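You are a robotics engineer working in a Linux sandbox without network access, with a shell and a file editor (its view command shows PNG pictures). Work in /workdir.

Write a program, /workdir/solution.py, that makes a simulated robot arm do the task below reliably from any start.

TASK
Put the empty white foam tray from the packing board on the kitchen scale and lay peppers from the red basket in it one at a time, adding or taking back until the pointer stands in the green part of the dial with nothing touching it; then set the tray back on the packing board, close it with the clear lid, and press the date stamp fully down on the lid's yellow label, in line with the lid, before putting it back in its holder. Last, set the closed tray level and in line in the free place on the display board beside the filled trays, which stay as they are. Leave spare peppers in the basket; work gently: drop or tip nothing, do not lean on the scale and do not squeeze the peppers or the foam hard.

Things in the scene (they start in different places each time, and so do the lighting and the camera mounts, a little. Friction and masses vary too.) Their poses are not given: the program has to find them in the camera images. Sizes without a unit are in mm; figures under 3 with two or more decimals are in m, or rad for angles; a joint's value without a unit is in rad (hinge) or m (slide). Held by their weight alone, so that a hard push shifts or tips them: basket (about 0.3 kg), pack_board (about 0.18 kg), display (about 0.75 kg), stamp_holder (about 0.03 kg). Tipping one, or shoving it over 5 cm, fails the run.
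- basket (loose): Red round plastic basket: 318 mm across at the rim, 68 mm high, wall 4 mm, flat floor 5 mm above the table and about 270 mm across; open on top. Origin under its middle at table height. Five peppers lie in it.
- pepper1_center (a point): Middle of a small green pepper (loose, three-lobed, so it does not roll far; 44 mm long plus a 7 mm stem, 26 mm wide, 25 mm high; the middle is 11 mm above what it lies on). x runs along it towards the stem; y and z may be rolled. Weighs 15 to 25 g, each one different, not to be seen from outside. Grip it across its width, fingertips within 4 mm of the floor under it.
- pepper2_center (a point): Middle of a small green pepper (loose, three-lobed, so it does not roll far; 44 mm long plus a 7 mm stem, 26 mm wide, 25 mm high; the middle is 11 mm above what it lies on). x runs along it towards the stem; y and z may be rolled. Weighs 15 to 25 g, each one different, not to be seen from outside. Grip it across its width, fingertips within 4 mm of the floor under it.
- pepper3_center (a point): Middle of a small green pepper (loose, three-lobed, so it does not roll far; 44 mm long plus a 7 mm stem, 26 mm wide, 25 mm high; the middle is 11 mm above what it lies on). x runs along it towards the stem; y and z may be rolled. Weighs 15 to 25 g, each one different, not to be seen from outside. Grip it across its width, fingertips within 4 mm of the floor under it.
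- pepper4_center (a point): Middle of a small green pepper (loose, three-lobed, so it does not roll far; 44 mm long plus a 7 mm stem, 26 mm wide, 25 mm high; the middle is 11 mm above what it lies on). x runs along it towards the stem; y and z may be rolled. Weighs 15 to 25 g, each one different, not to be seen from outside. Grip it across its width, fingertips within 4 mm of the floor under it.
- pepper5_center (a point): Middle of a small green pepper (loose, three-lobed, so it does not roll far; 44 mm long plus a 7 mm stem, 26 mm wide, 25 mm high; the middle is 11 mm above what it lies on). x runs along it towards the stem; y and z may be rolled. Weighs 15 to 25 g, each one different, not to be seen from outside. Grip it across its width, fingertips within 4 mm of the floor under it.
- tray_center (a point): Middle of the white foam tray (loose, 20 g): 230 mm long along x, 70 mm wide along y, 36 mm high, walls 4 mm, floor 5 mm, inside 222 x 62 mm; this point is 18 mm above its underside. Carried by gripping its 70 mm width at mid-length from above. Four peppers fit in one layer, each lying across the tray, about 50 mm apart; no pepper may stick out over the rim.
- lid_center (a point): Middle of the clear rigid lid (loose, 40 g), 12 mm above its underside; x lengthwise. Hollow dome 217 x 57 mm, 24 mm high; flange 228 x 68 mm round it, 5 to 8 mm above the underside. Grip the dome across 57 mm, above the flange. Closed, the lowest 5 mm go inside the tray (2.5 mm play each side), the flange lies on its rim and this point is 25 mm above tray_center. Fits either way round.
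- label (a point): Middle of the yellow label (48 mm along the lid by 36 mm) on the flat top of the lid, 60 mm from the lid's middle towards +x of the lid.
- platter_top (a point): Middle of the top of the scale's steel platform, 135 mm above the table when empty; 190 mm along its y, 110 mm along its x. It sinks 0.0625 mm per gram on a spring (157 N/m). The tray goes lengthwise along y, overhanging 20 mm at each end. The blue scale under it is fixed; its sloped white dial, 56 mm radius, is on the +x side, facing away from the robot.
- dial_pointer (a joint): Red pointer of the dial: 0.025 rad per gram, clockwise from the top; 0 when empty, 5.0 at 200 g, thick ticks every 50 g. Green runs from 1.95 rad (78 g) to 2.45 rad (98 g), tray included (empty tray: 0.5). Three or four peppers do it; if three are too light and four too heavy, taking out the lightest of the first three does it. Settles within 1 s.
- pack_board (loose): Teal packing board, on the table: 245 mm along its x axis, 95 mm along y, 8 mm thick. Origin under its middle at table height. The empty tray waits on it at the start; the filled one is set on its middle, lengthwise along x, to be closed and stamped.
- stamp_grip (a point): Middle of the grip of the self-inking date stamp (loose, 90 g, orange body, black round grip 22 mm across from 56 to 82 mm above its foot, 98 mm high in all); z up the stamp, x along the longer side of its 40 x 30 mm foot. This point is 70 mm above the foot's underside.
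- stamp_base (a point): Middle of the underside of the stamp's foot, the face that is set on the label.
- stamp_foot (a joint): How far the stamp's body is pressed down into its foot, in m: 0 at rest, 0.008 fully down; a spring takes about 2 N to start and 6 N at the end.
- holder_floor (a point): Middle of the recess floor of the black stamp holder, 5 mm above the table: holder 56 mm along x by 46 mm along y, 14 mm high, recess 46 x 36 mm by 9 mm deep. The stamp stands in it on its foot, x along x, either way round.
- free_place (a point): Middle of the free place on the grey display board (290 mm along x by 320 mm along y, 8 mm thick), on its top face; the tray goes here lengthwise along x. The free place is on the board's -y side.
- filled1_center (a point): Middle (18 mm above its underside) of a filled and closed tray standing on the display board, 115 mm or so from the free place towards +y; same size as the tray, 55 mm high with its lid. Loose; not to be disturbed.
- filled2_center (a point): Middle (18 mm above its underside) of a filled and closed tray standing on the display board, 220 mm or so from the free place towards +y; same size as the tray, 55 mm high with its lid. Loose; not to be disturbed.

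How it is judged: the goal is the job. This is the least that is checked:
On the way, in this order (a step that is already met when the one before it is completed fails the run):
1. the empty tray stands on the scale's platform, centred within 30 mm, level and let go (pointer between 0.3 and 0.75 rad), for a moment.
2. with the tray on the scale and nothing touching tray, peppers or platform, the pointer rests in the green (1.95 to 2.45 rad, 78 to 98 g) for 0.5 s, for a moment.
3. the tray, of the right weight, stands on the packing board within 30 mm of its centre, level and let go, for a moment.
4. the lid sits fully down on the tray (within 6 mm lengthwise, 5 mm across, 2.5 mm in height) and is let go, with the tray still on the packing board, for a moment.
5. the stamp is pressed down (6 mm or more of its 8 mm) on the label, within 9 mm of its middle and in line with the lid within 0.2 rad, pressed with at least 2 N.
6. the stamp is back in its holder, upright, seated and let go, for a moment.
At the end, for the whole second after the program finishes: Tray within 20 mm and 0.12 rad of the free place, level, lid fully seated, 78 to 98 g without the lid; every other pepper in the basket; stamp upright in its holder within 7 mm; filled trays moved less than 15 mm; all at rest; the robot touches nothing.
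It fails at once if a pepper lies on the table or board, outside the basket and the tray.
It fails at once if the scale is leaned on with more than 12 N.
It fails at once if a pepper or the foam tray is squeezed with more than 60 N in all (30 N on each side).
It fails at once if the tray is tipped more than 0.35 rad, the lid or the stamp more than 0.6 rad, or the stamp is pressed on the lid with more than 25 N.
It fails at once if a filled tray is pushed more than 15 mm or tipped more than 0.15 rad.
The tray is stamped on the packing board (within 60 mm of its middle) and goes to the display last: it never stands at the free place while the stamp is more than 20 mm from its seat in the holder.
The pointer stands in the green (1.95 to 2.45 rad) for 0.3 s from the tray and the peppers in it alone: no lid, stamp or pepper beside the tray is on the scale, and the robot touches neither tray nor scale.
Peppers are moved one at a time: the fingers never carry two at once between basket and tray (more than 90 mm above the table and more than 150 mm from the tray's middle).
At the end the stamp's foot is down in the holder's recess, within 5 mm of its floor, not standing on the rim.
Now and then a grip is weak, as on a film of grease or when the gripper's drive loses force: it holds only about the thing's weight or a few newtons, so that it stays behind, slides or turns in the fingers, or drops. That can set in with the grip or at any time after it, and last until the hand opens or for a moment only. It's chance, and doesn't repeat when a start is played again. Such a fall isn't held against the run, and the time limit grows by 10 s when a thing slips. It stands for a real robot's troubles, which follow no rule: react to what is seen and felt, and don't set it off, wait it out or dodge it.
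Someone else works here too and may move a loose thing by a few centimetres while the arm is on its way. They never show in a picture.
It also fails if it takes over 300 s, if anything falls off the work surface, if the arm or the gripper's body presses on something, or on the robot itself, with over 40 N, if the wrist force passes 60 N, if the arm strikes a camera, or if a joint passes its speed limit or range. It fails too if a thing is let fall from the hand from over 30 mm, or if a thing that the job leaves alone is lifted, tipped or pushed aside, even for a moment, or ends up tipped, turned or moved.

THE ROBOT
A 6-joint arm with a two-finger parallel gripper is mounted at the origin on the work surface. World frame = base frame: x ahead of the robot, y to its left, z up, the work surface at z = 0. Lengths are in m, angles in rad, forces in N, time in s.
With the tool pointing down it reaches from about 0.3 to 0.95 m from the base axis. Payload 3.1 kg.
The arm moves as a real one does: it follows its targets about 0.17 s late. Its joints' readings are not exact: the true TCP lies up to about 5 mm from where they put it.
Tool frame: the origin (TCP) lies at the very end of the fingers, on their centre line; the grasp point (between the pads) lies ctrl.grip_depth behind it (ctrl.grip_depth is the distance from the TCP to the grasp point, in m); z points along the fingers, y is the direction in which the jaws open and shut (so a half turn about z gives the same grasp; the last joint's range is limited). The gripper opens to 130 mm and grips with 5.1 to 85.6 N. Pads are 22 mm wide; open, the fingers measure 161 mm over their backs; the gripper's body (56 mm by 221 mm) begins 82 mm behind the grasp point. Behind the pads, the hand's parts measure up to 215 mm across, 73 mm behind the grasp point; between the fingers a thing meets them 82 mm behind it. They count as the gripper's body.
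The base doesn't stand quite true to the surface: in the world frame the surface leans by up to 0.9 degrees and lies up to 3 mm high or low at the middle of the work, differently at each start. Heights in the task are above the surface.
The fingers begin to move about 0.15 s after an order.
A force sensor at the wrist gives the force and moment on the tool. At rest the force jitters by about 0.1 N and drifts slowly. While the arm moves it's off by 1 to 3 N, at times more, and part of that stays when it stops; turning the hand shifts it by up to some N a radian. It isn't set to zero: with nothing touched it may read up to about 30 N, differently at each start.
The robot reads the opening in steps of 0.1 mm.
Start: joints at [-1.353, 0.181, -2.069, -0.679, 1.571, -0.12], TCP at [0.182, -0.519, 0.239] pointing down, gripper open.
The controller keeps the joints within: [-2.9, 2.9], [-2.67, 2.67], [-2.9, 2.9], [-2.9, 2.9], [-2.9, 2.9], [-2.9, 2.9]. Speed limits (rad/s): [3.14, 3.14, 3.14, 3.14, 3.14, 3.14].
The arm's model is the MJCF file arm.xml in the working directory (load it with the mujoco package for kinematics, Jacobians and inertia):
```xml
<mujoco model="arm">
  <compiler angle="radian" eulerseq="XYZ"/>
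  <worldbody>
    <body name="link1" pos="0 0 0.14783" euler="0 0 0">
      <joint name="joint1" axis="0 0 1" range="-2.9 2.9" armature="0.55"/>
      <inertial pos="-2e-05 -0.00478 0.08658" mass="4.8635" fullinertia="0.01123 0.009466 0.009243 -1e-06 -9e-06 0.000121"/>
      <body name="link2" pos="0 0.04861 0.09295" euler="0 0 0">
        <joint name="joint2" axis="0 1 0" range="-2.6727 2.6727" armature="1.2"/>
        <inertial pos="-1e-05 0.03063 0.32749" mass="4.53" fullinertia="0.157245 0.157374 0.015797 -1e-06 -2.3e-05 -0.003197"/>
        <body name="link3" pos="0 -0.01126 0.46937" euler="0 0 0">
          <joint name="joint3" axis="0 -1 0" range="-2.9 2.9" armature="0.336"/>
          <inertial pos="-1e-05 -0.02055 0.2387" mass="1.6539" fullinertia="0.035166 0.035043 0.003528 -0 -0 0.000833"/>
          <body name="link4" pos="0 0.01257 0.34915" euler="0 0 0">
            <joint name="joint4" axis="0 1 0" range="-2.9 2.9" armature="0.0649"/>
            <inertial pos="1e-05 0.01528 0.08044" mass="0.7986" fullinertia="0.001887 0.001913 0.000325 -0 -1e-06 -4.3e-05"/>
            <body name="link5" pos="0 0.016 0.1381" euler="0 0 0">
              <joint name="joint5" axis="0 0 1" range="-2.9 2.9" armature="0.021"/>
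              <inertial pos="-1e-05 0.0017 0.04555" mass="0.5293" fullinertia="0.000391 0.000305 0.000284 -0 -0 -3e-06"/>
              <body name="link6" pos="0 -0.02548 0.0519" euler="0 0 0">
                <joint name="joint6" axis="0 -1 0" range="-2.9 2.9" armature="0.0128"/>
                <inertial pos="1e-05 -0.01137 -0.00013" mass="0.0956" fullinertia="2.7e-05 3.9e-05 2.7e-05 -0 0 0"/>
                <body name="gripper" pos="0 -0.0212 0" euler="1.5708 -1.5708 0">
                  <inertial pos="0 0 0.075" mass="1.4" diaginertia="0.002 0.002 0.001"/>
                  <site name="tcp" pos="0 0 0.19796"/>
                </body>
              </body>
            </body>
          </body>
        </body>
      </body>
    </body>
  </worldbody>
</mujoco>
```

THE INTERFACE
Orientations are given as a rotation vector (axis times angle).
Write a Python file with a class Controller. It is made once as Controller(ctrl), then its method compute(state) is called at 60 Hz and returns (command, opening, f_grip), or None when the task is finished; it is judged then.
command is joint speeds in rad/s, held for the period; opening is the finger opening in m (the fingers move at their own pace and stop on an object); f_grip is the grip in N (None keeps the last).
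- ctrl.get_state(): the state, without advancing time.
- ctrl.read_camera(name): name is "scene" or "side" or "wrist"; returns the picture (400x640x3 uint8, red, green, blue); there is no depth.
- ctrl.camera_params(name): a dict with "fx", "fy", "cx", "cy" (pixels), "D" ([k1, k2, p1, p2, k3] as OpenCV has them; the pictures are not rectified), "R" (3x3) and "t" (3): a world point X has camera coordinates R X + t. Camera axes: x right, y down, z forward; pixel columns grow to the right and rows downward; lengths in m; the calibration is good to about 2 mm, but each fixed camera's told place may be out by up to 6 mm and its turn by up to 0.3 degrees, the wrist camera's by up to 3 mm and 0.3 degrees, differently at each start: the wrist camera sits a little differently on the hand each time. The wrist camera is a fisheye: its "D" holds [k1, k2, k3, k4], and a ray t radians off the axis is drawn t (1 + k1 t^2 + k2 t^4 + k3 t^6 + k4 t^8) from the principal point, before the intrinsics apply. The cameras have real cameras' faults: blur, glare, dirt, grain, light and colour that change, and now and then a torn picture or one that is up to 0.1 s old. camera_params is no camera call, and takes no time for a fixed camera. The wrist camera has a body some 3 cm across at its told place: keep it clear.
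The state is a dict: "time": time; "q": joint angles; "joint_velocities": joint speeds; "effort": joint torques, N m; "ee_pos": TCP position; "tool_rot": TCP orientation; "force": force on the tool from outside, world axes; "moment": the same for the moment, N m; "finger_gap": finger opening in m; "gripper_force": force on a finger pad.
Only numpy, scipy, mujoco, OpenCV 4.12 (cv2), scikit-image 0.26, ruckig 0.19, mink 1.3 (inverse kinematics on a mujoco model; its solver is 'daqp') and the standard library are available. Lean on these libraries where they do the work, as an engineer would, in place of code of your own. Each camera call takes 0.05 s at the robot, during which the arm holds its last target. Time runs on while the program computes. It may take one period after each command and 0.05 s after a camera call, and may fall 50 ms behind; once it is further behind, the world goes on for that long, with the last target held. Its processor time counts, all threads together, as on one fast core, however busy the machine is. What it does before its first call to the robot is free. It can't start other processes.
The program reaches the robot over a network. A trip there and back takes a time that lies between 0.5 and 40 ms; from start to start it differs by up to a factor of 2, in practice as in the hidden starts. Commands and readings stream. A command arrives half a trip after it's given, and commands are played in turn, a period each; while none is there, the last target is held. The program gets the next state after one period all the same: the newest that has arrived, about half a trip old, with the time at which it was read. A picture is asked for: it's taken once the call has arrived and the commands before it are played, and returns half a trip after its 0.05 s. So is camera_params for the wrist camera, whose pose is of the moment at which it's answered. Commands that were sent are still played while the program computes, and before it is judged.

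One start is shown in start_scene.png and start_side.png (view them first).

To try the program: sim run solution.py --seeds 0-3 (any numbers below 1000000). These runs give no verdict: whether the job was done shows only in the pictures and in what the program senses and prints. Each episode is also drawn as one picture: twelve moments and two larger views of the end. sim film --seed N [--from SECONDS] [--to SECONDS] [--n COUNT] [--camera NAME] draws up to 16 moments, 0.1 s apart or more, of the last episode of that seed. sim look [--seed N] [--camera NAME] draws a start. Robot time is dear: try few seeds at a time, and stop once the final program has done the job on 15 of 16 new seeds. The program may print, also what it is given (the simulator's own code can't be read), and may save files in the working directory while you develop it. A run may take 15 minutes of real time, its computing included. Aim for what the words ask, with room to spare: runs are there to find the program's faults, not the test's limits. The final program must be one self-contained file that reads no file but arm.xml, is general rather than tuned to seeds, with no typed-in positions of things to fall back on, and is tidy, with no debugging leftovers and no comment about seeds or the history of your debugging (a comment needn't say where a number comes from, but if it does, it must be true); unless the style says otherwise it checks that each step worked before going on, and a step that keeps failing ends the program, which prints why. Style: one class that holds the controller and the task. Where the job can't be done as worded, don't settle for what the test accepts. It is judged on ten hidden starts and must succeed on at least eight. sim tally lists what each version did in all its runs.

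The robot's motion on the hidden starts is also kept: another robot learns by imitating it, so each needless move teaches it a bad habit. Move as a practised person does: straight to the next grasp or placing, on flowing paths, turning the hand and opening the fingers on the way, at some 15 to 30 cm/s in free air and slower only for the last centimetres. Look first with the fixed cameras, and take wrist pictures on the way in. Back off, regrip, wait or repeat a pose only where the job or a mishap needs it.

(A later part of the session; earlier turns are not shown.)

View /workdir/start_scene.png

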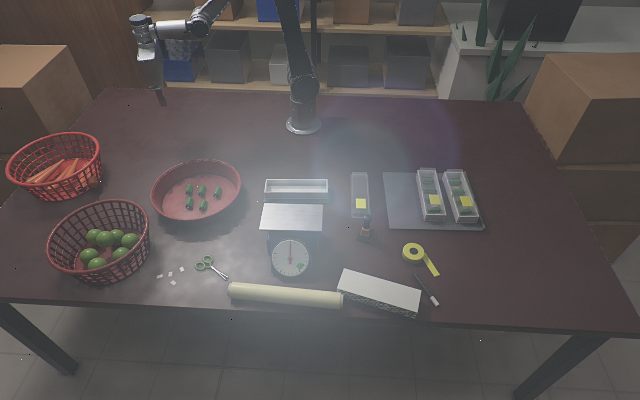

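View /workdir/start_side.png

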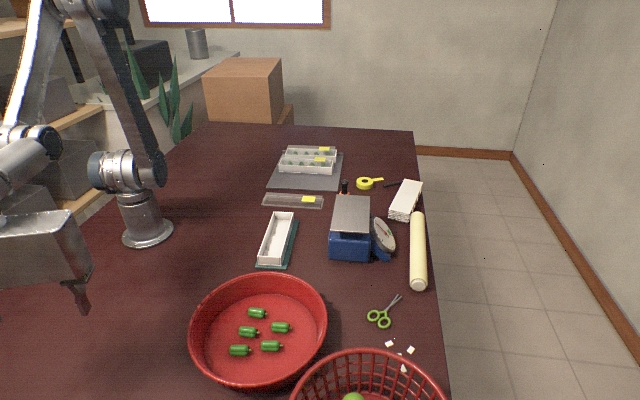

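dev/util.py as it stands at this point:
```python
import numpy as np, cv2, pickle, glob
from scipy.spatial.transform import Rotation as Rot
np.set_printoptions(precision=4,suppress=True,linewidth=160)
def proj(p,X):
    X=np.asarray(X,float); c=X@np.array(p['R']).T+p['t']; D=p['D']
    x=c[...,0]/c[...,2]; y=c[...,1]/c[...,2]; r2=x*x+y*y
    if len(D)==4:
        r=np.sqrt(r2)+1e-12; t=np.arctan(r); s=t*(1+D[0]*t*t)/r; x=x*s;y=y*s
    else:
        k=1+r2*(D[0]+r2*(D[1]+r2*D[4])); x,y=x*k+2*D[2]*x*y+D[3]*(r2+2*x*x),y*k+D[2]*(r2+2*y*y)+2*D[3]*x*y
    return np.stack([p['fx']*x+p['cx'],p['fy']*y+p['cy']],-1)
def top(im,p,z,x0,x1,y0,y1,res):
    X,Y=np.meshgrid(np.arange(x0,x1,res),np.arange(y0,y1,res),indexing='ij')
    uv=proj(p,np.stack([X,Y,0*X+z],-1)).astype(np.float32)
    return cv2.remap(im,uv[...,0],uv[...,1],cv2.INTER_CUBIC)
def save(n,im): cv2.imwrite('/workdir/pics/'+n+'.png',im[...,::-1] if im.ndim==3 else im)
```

```bash
cd /workdir; cat > dev/probe1.py <<'E'
import numpy as np, pickle, mujoco
from scipy.spatial.transform import Rotation as Rot
DT=1/60
class Controller:
    def __init__(s, ctrl):
        s.c=ctrl; s.m=mujoco.MjModel.from_xml_path('arm.xml'); s.d=mujoco.MjData(s.m)
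        s.g=s.run(); s.log=[]; s.pics=[]; s.open=0.13; s.qc=None
    def fk(s,q):
        s.d.qpos[:]=q; mujoco.mj_kinematics(s.m,s.d); mujoco.mj_comPos(s.m,s.d)
        return s.d.site_xpos[0].copy(), s.d.site_xmat[0].reshape(3,3).copy()
    def ik(s,P,q):
        c,n=np.cos(P[3]),np.sin(P[3]); Rd=np.array([[c,n,0],[n,-c,0],[0,0,-1]]); q=q.copy(); J=np.zeros((6,6))
        for _ in range(3):
            p,R=s.fk(q); mujoco.mj_jacSite(s.m,s.d,J[:3],J[3:],0)
            q+=np.linalg.solve(J,np.r_[P[:3]-p,Rot.from_matrix(Rd@R.T).as_rotvec()])
        return q
    def compute(s,st):
        s.st=st
        if s.qc is None:
            s.qc=st['q'].copy(); p,R=s.fk(s.qc); s.P=np.r_[p,np.arctan2(R[1,0],R[0,0])]
        try: next(s.g)
        except StopIteration:
            k=int(abs(s.c.camera_params('scene')['t'][0])*1e6)
            pickle.dump((s.log,s.pics),open('data/s1_%d.pkl'%k,'wb')); print(k); return None
        v=np.clip((s.ik(s.P,s.qc)-s.qc)/DT,-2,2); s.qc=s.qc+v*DT
        s.log.append(dict(st,qc=s.qc.copy(),P=s.P.copy(),open=s.open))
        return v,s.open,20
    def go(s,*P):
        P=np.array(P); a=s.P.copy(); T=max(0.6,np.linalg.norm((P-a)[:3])/0.22,abs(P[3]-a[3])/1.0); n=int(T/DT)
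        for i in range(1,n+1):
            u=i/n; s.P=a+(P-a)*u**3*(10-15*u+6*u*u); yield
    def wait(s,T):
        for _ in range(int(T/DT)): yield
    def snap(s,tag,cam='wrist'):
        im=s.c.read_camera(cam); s.pics.append(dict(tag=tag,im=im,p=s.c.camera_params(cam),st=s.st,st2=s.c.get_state()))
    def run(s):
        h=-np.pi/2
        s.snap('start')
        for tag,P,o in [('tray',(.44,0,.2,h),.1),('tray2',(.44,0,.11,h),.07),('scale',(.68,0,.28,h),.07),('dial',(.68,0,.26,0),.04),('dial2',(.68,0,.17,0),.026),
                      ('basket',(.52,-.33,.14,0),.05),('basket2',(.52,-.33,.06,0),.0),('up',(.48,-.3,.2,0),.057),('lidA',(.44,.25,.2,0),.09),('lidA2',(.44,.25,.13,0),.057),
                      ('lidB',(.65,.25,.2,0),.09),('lidB2',(.65,.25,.13,0),.057),('disp',(.47,.42,.2,0),.03)]:
            s.open=o
            yield from s.go(*P); yield from s.wait(.5); s.snap(tag)
        yield from s.go(.47,.39,.03,0); yield from s.wait(.4)
        f0=s.st['force'][2]
        while s.st['force'][2]-f0<4 and s.P[2]>-.01:
            s.P[2]-=.015*DT; yield
        yield from s.wait(.6); s.snap('touch')
        yield from s.go(.47,.39,.05,0)
E
sim run dev/probe1.py --seeds 0-2; cd dev; python -c "
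from util import *
for k,f in enumerate(sorted(glob.glob('../data/s1_*'))):
    log,pics=pickle.load(open(f,'rb'))
    ims=[p['im'] for p in pics if p['tag'] not in('start','up')]
    save('w%d'%k,np.vstack([np.hstack(ims[i:i+3]) for i in range(0,12,3)]))
"; python -c "import matplotlib"
```

View /workdir/pics/w0.png

View /workdir/pics/w1.png

View /workdir/pics/w2.png

```text
seed 0: ran (28.11 s)
  peaks (forces smoothed over 0.04 s; joint_speed as a share of its limit): {'wrist_N': 14.62, 'joint_speed': 0.59}
  printed:
    74220
seed 1: ran (28.49 s, 0.07 s of it while the program computed)
  peaks (forces smoothed over 0.04 s; joint_speed as a share of its limit): {'wrist_N': 17.43, 'joint_speed': 0.59}
  printed:
    103835
seed 2: ran (28.18 s, 0.09 s of it while the program computed)
  peaks (forces smoothed over 0.04 s; joint_speed as a share of its limit): {'wrist_N': 15.43, 'joint_speed': 0.59}; upsets: ['lid was moved 19 mm at 16.7 s']
  printed:
    56889
seed 0 drawn, picture: /workdir/pics/film_13_0.png
seed 1 drawn, picture: /workdir/pics/film_13_1.png
seed 2 drawn, picture: /workdir/pics/film_13_2.png
3 run
Traceback (most recent call last):
  File "<string>", line 1, in <module>
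    import matplotlib
ModuleNotFoundError: No module named 'matplotlib'
```

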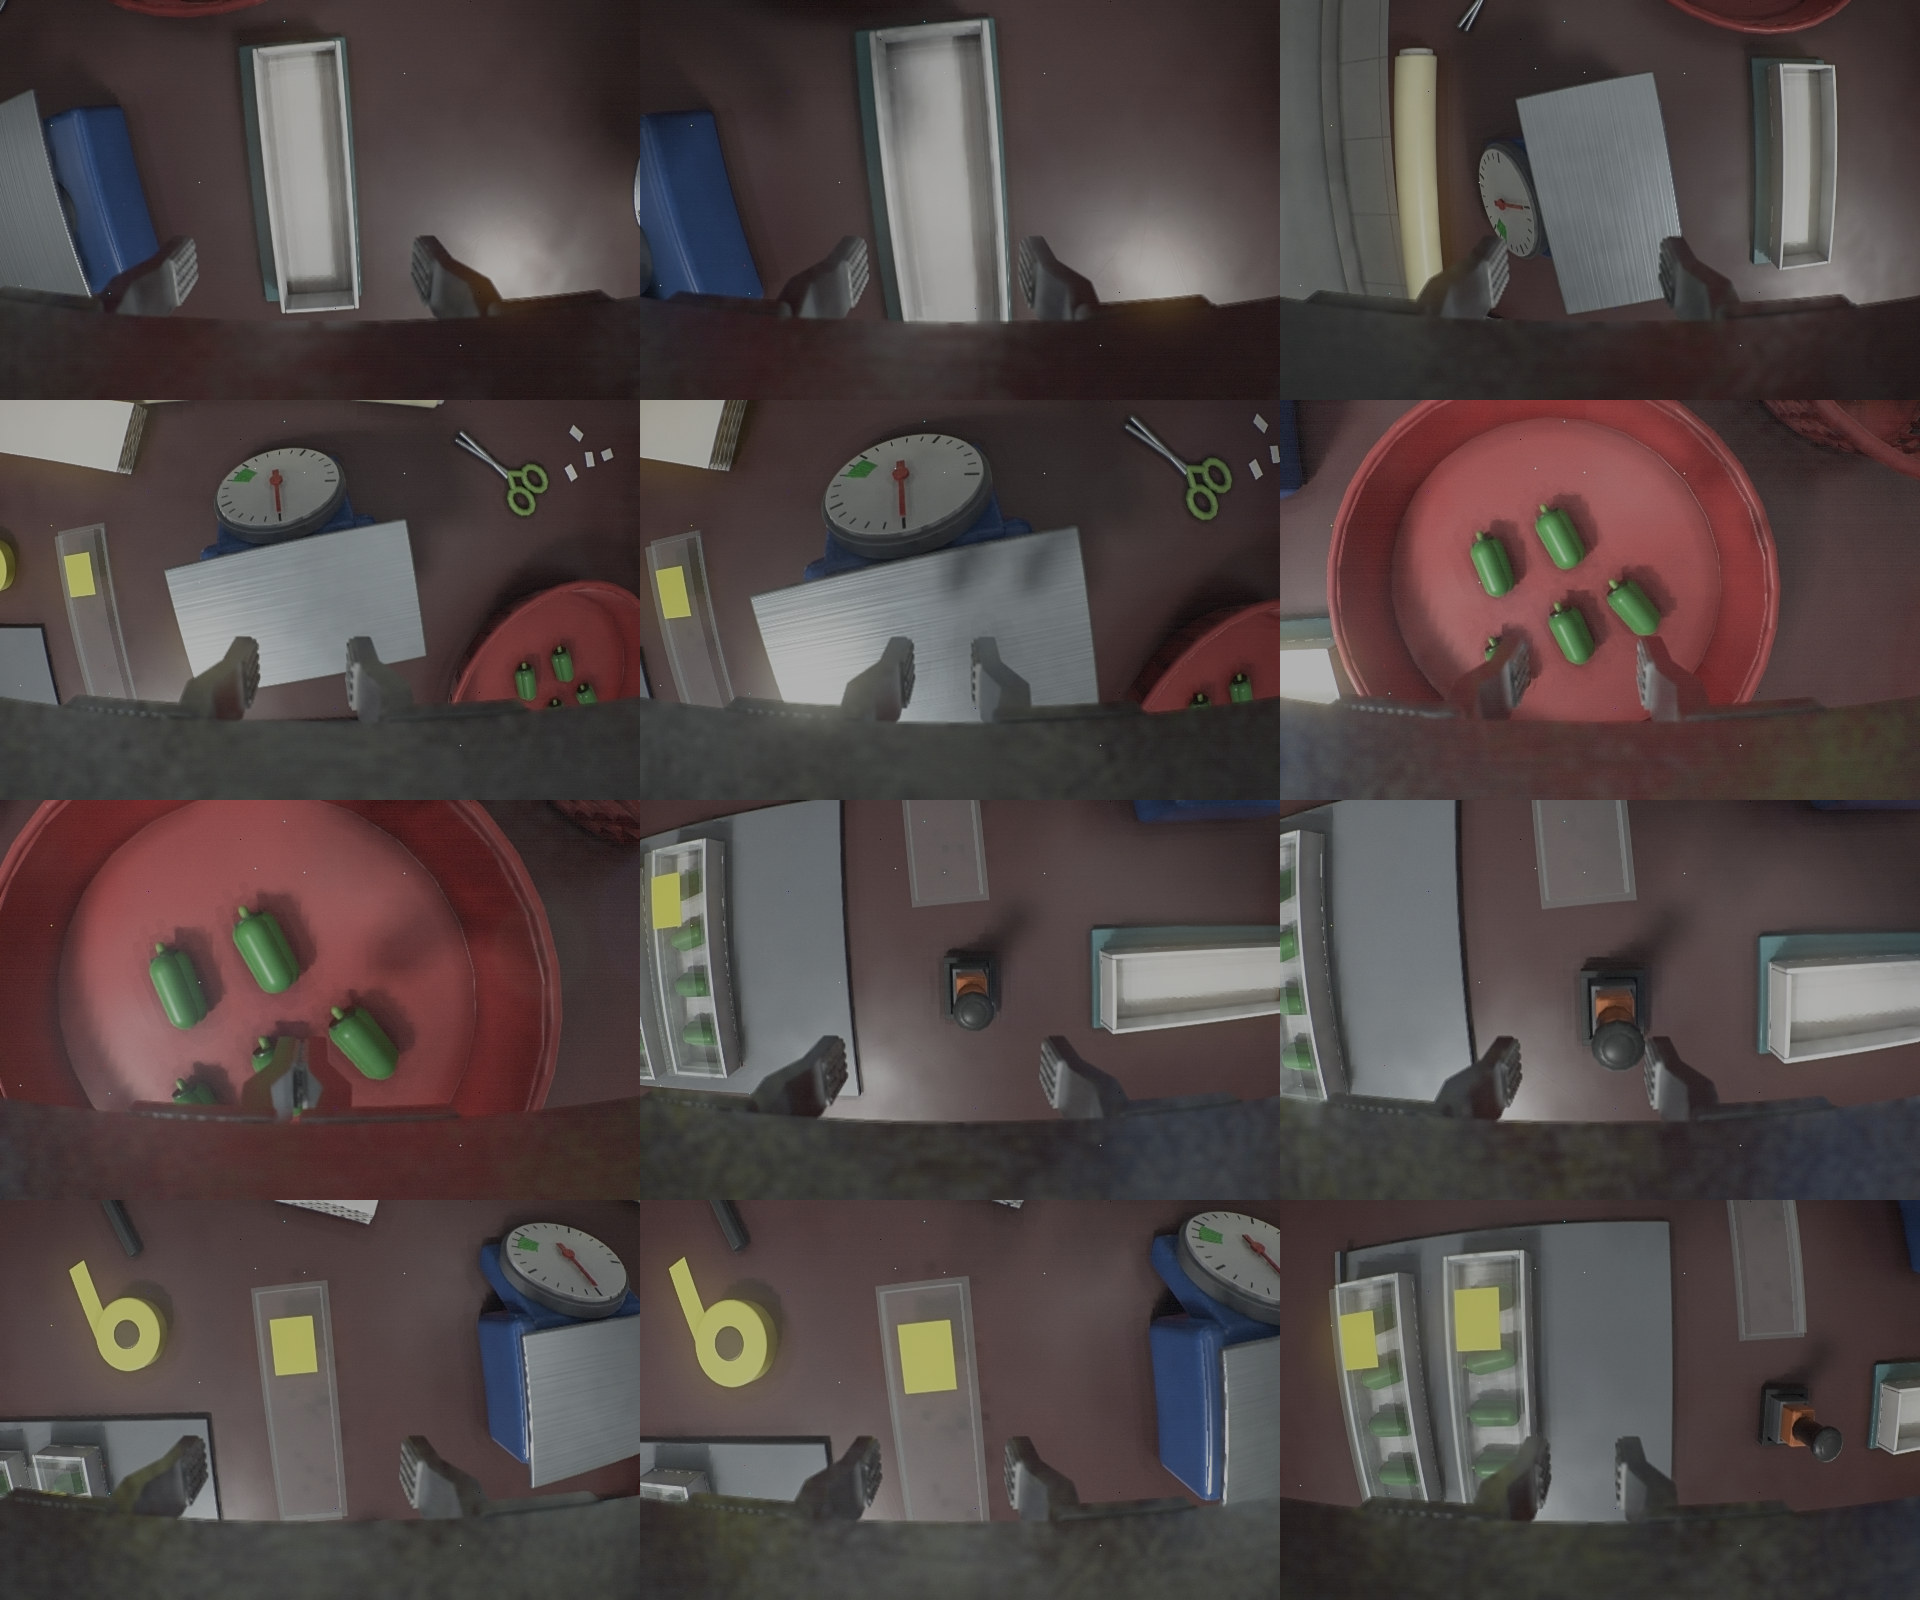

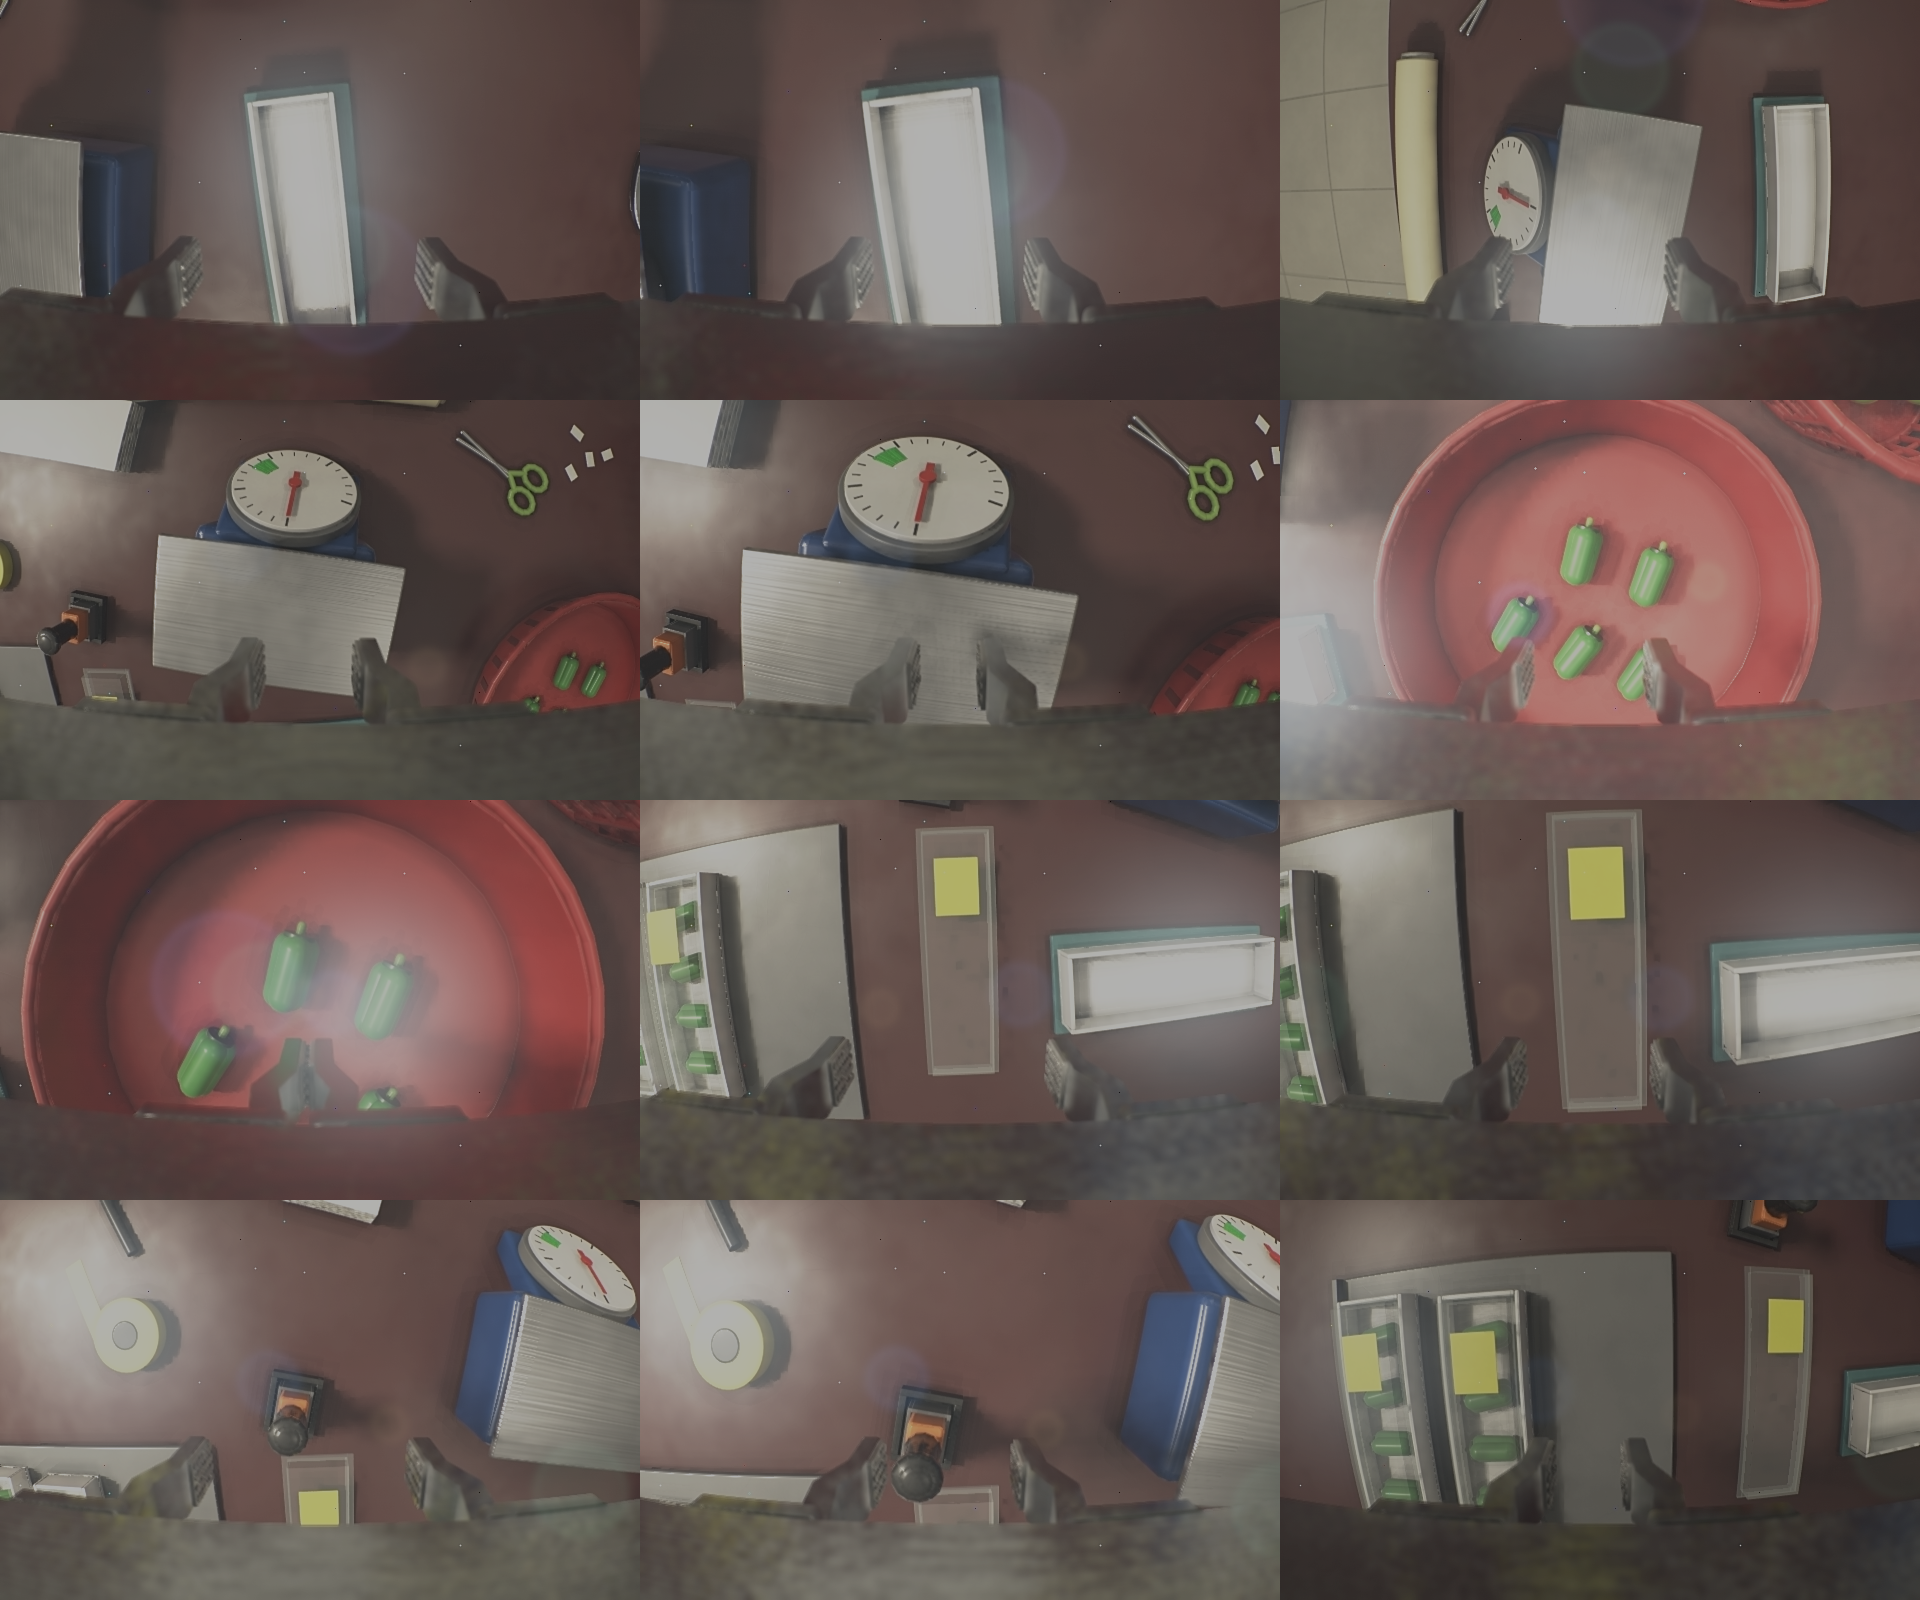

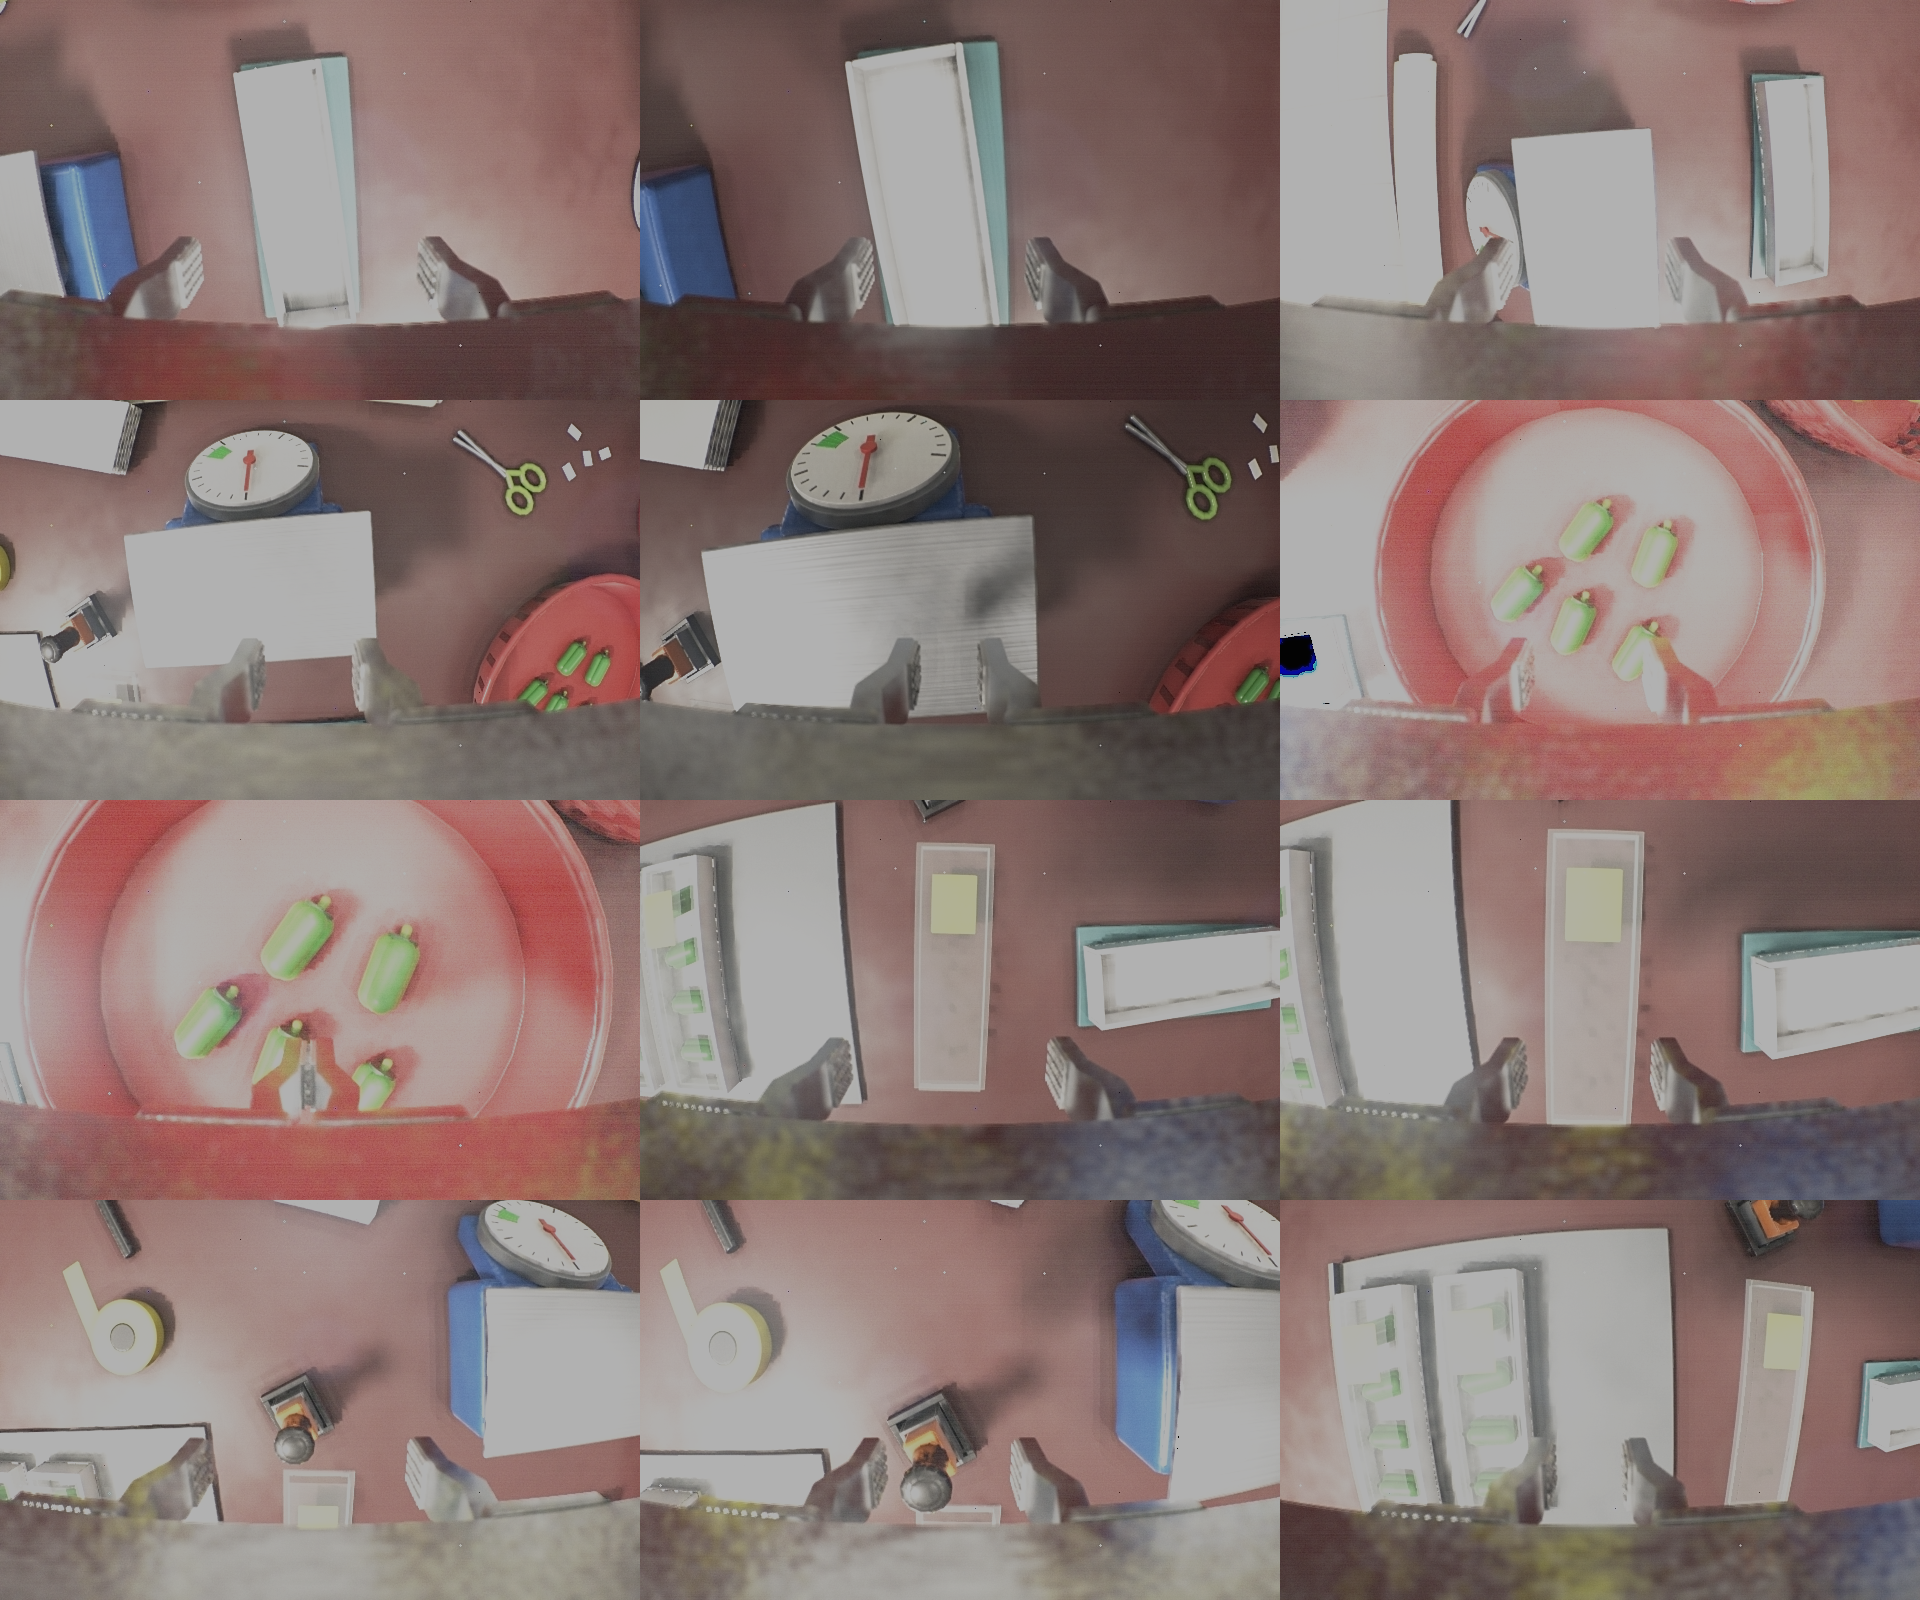

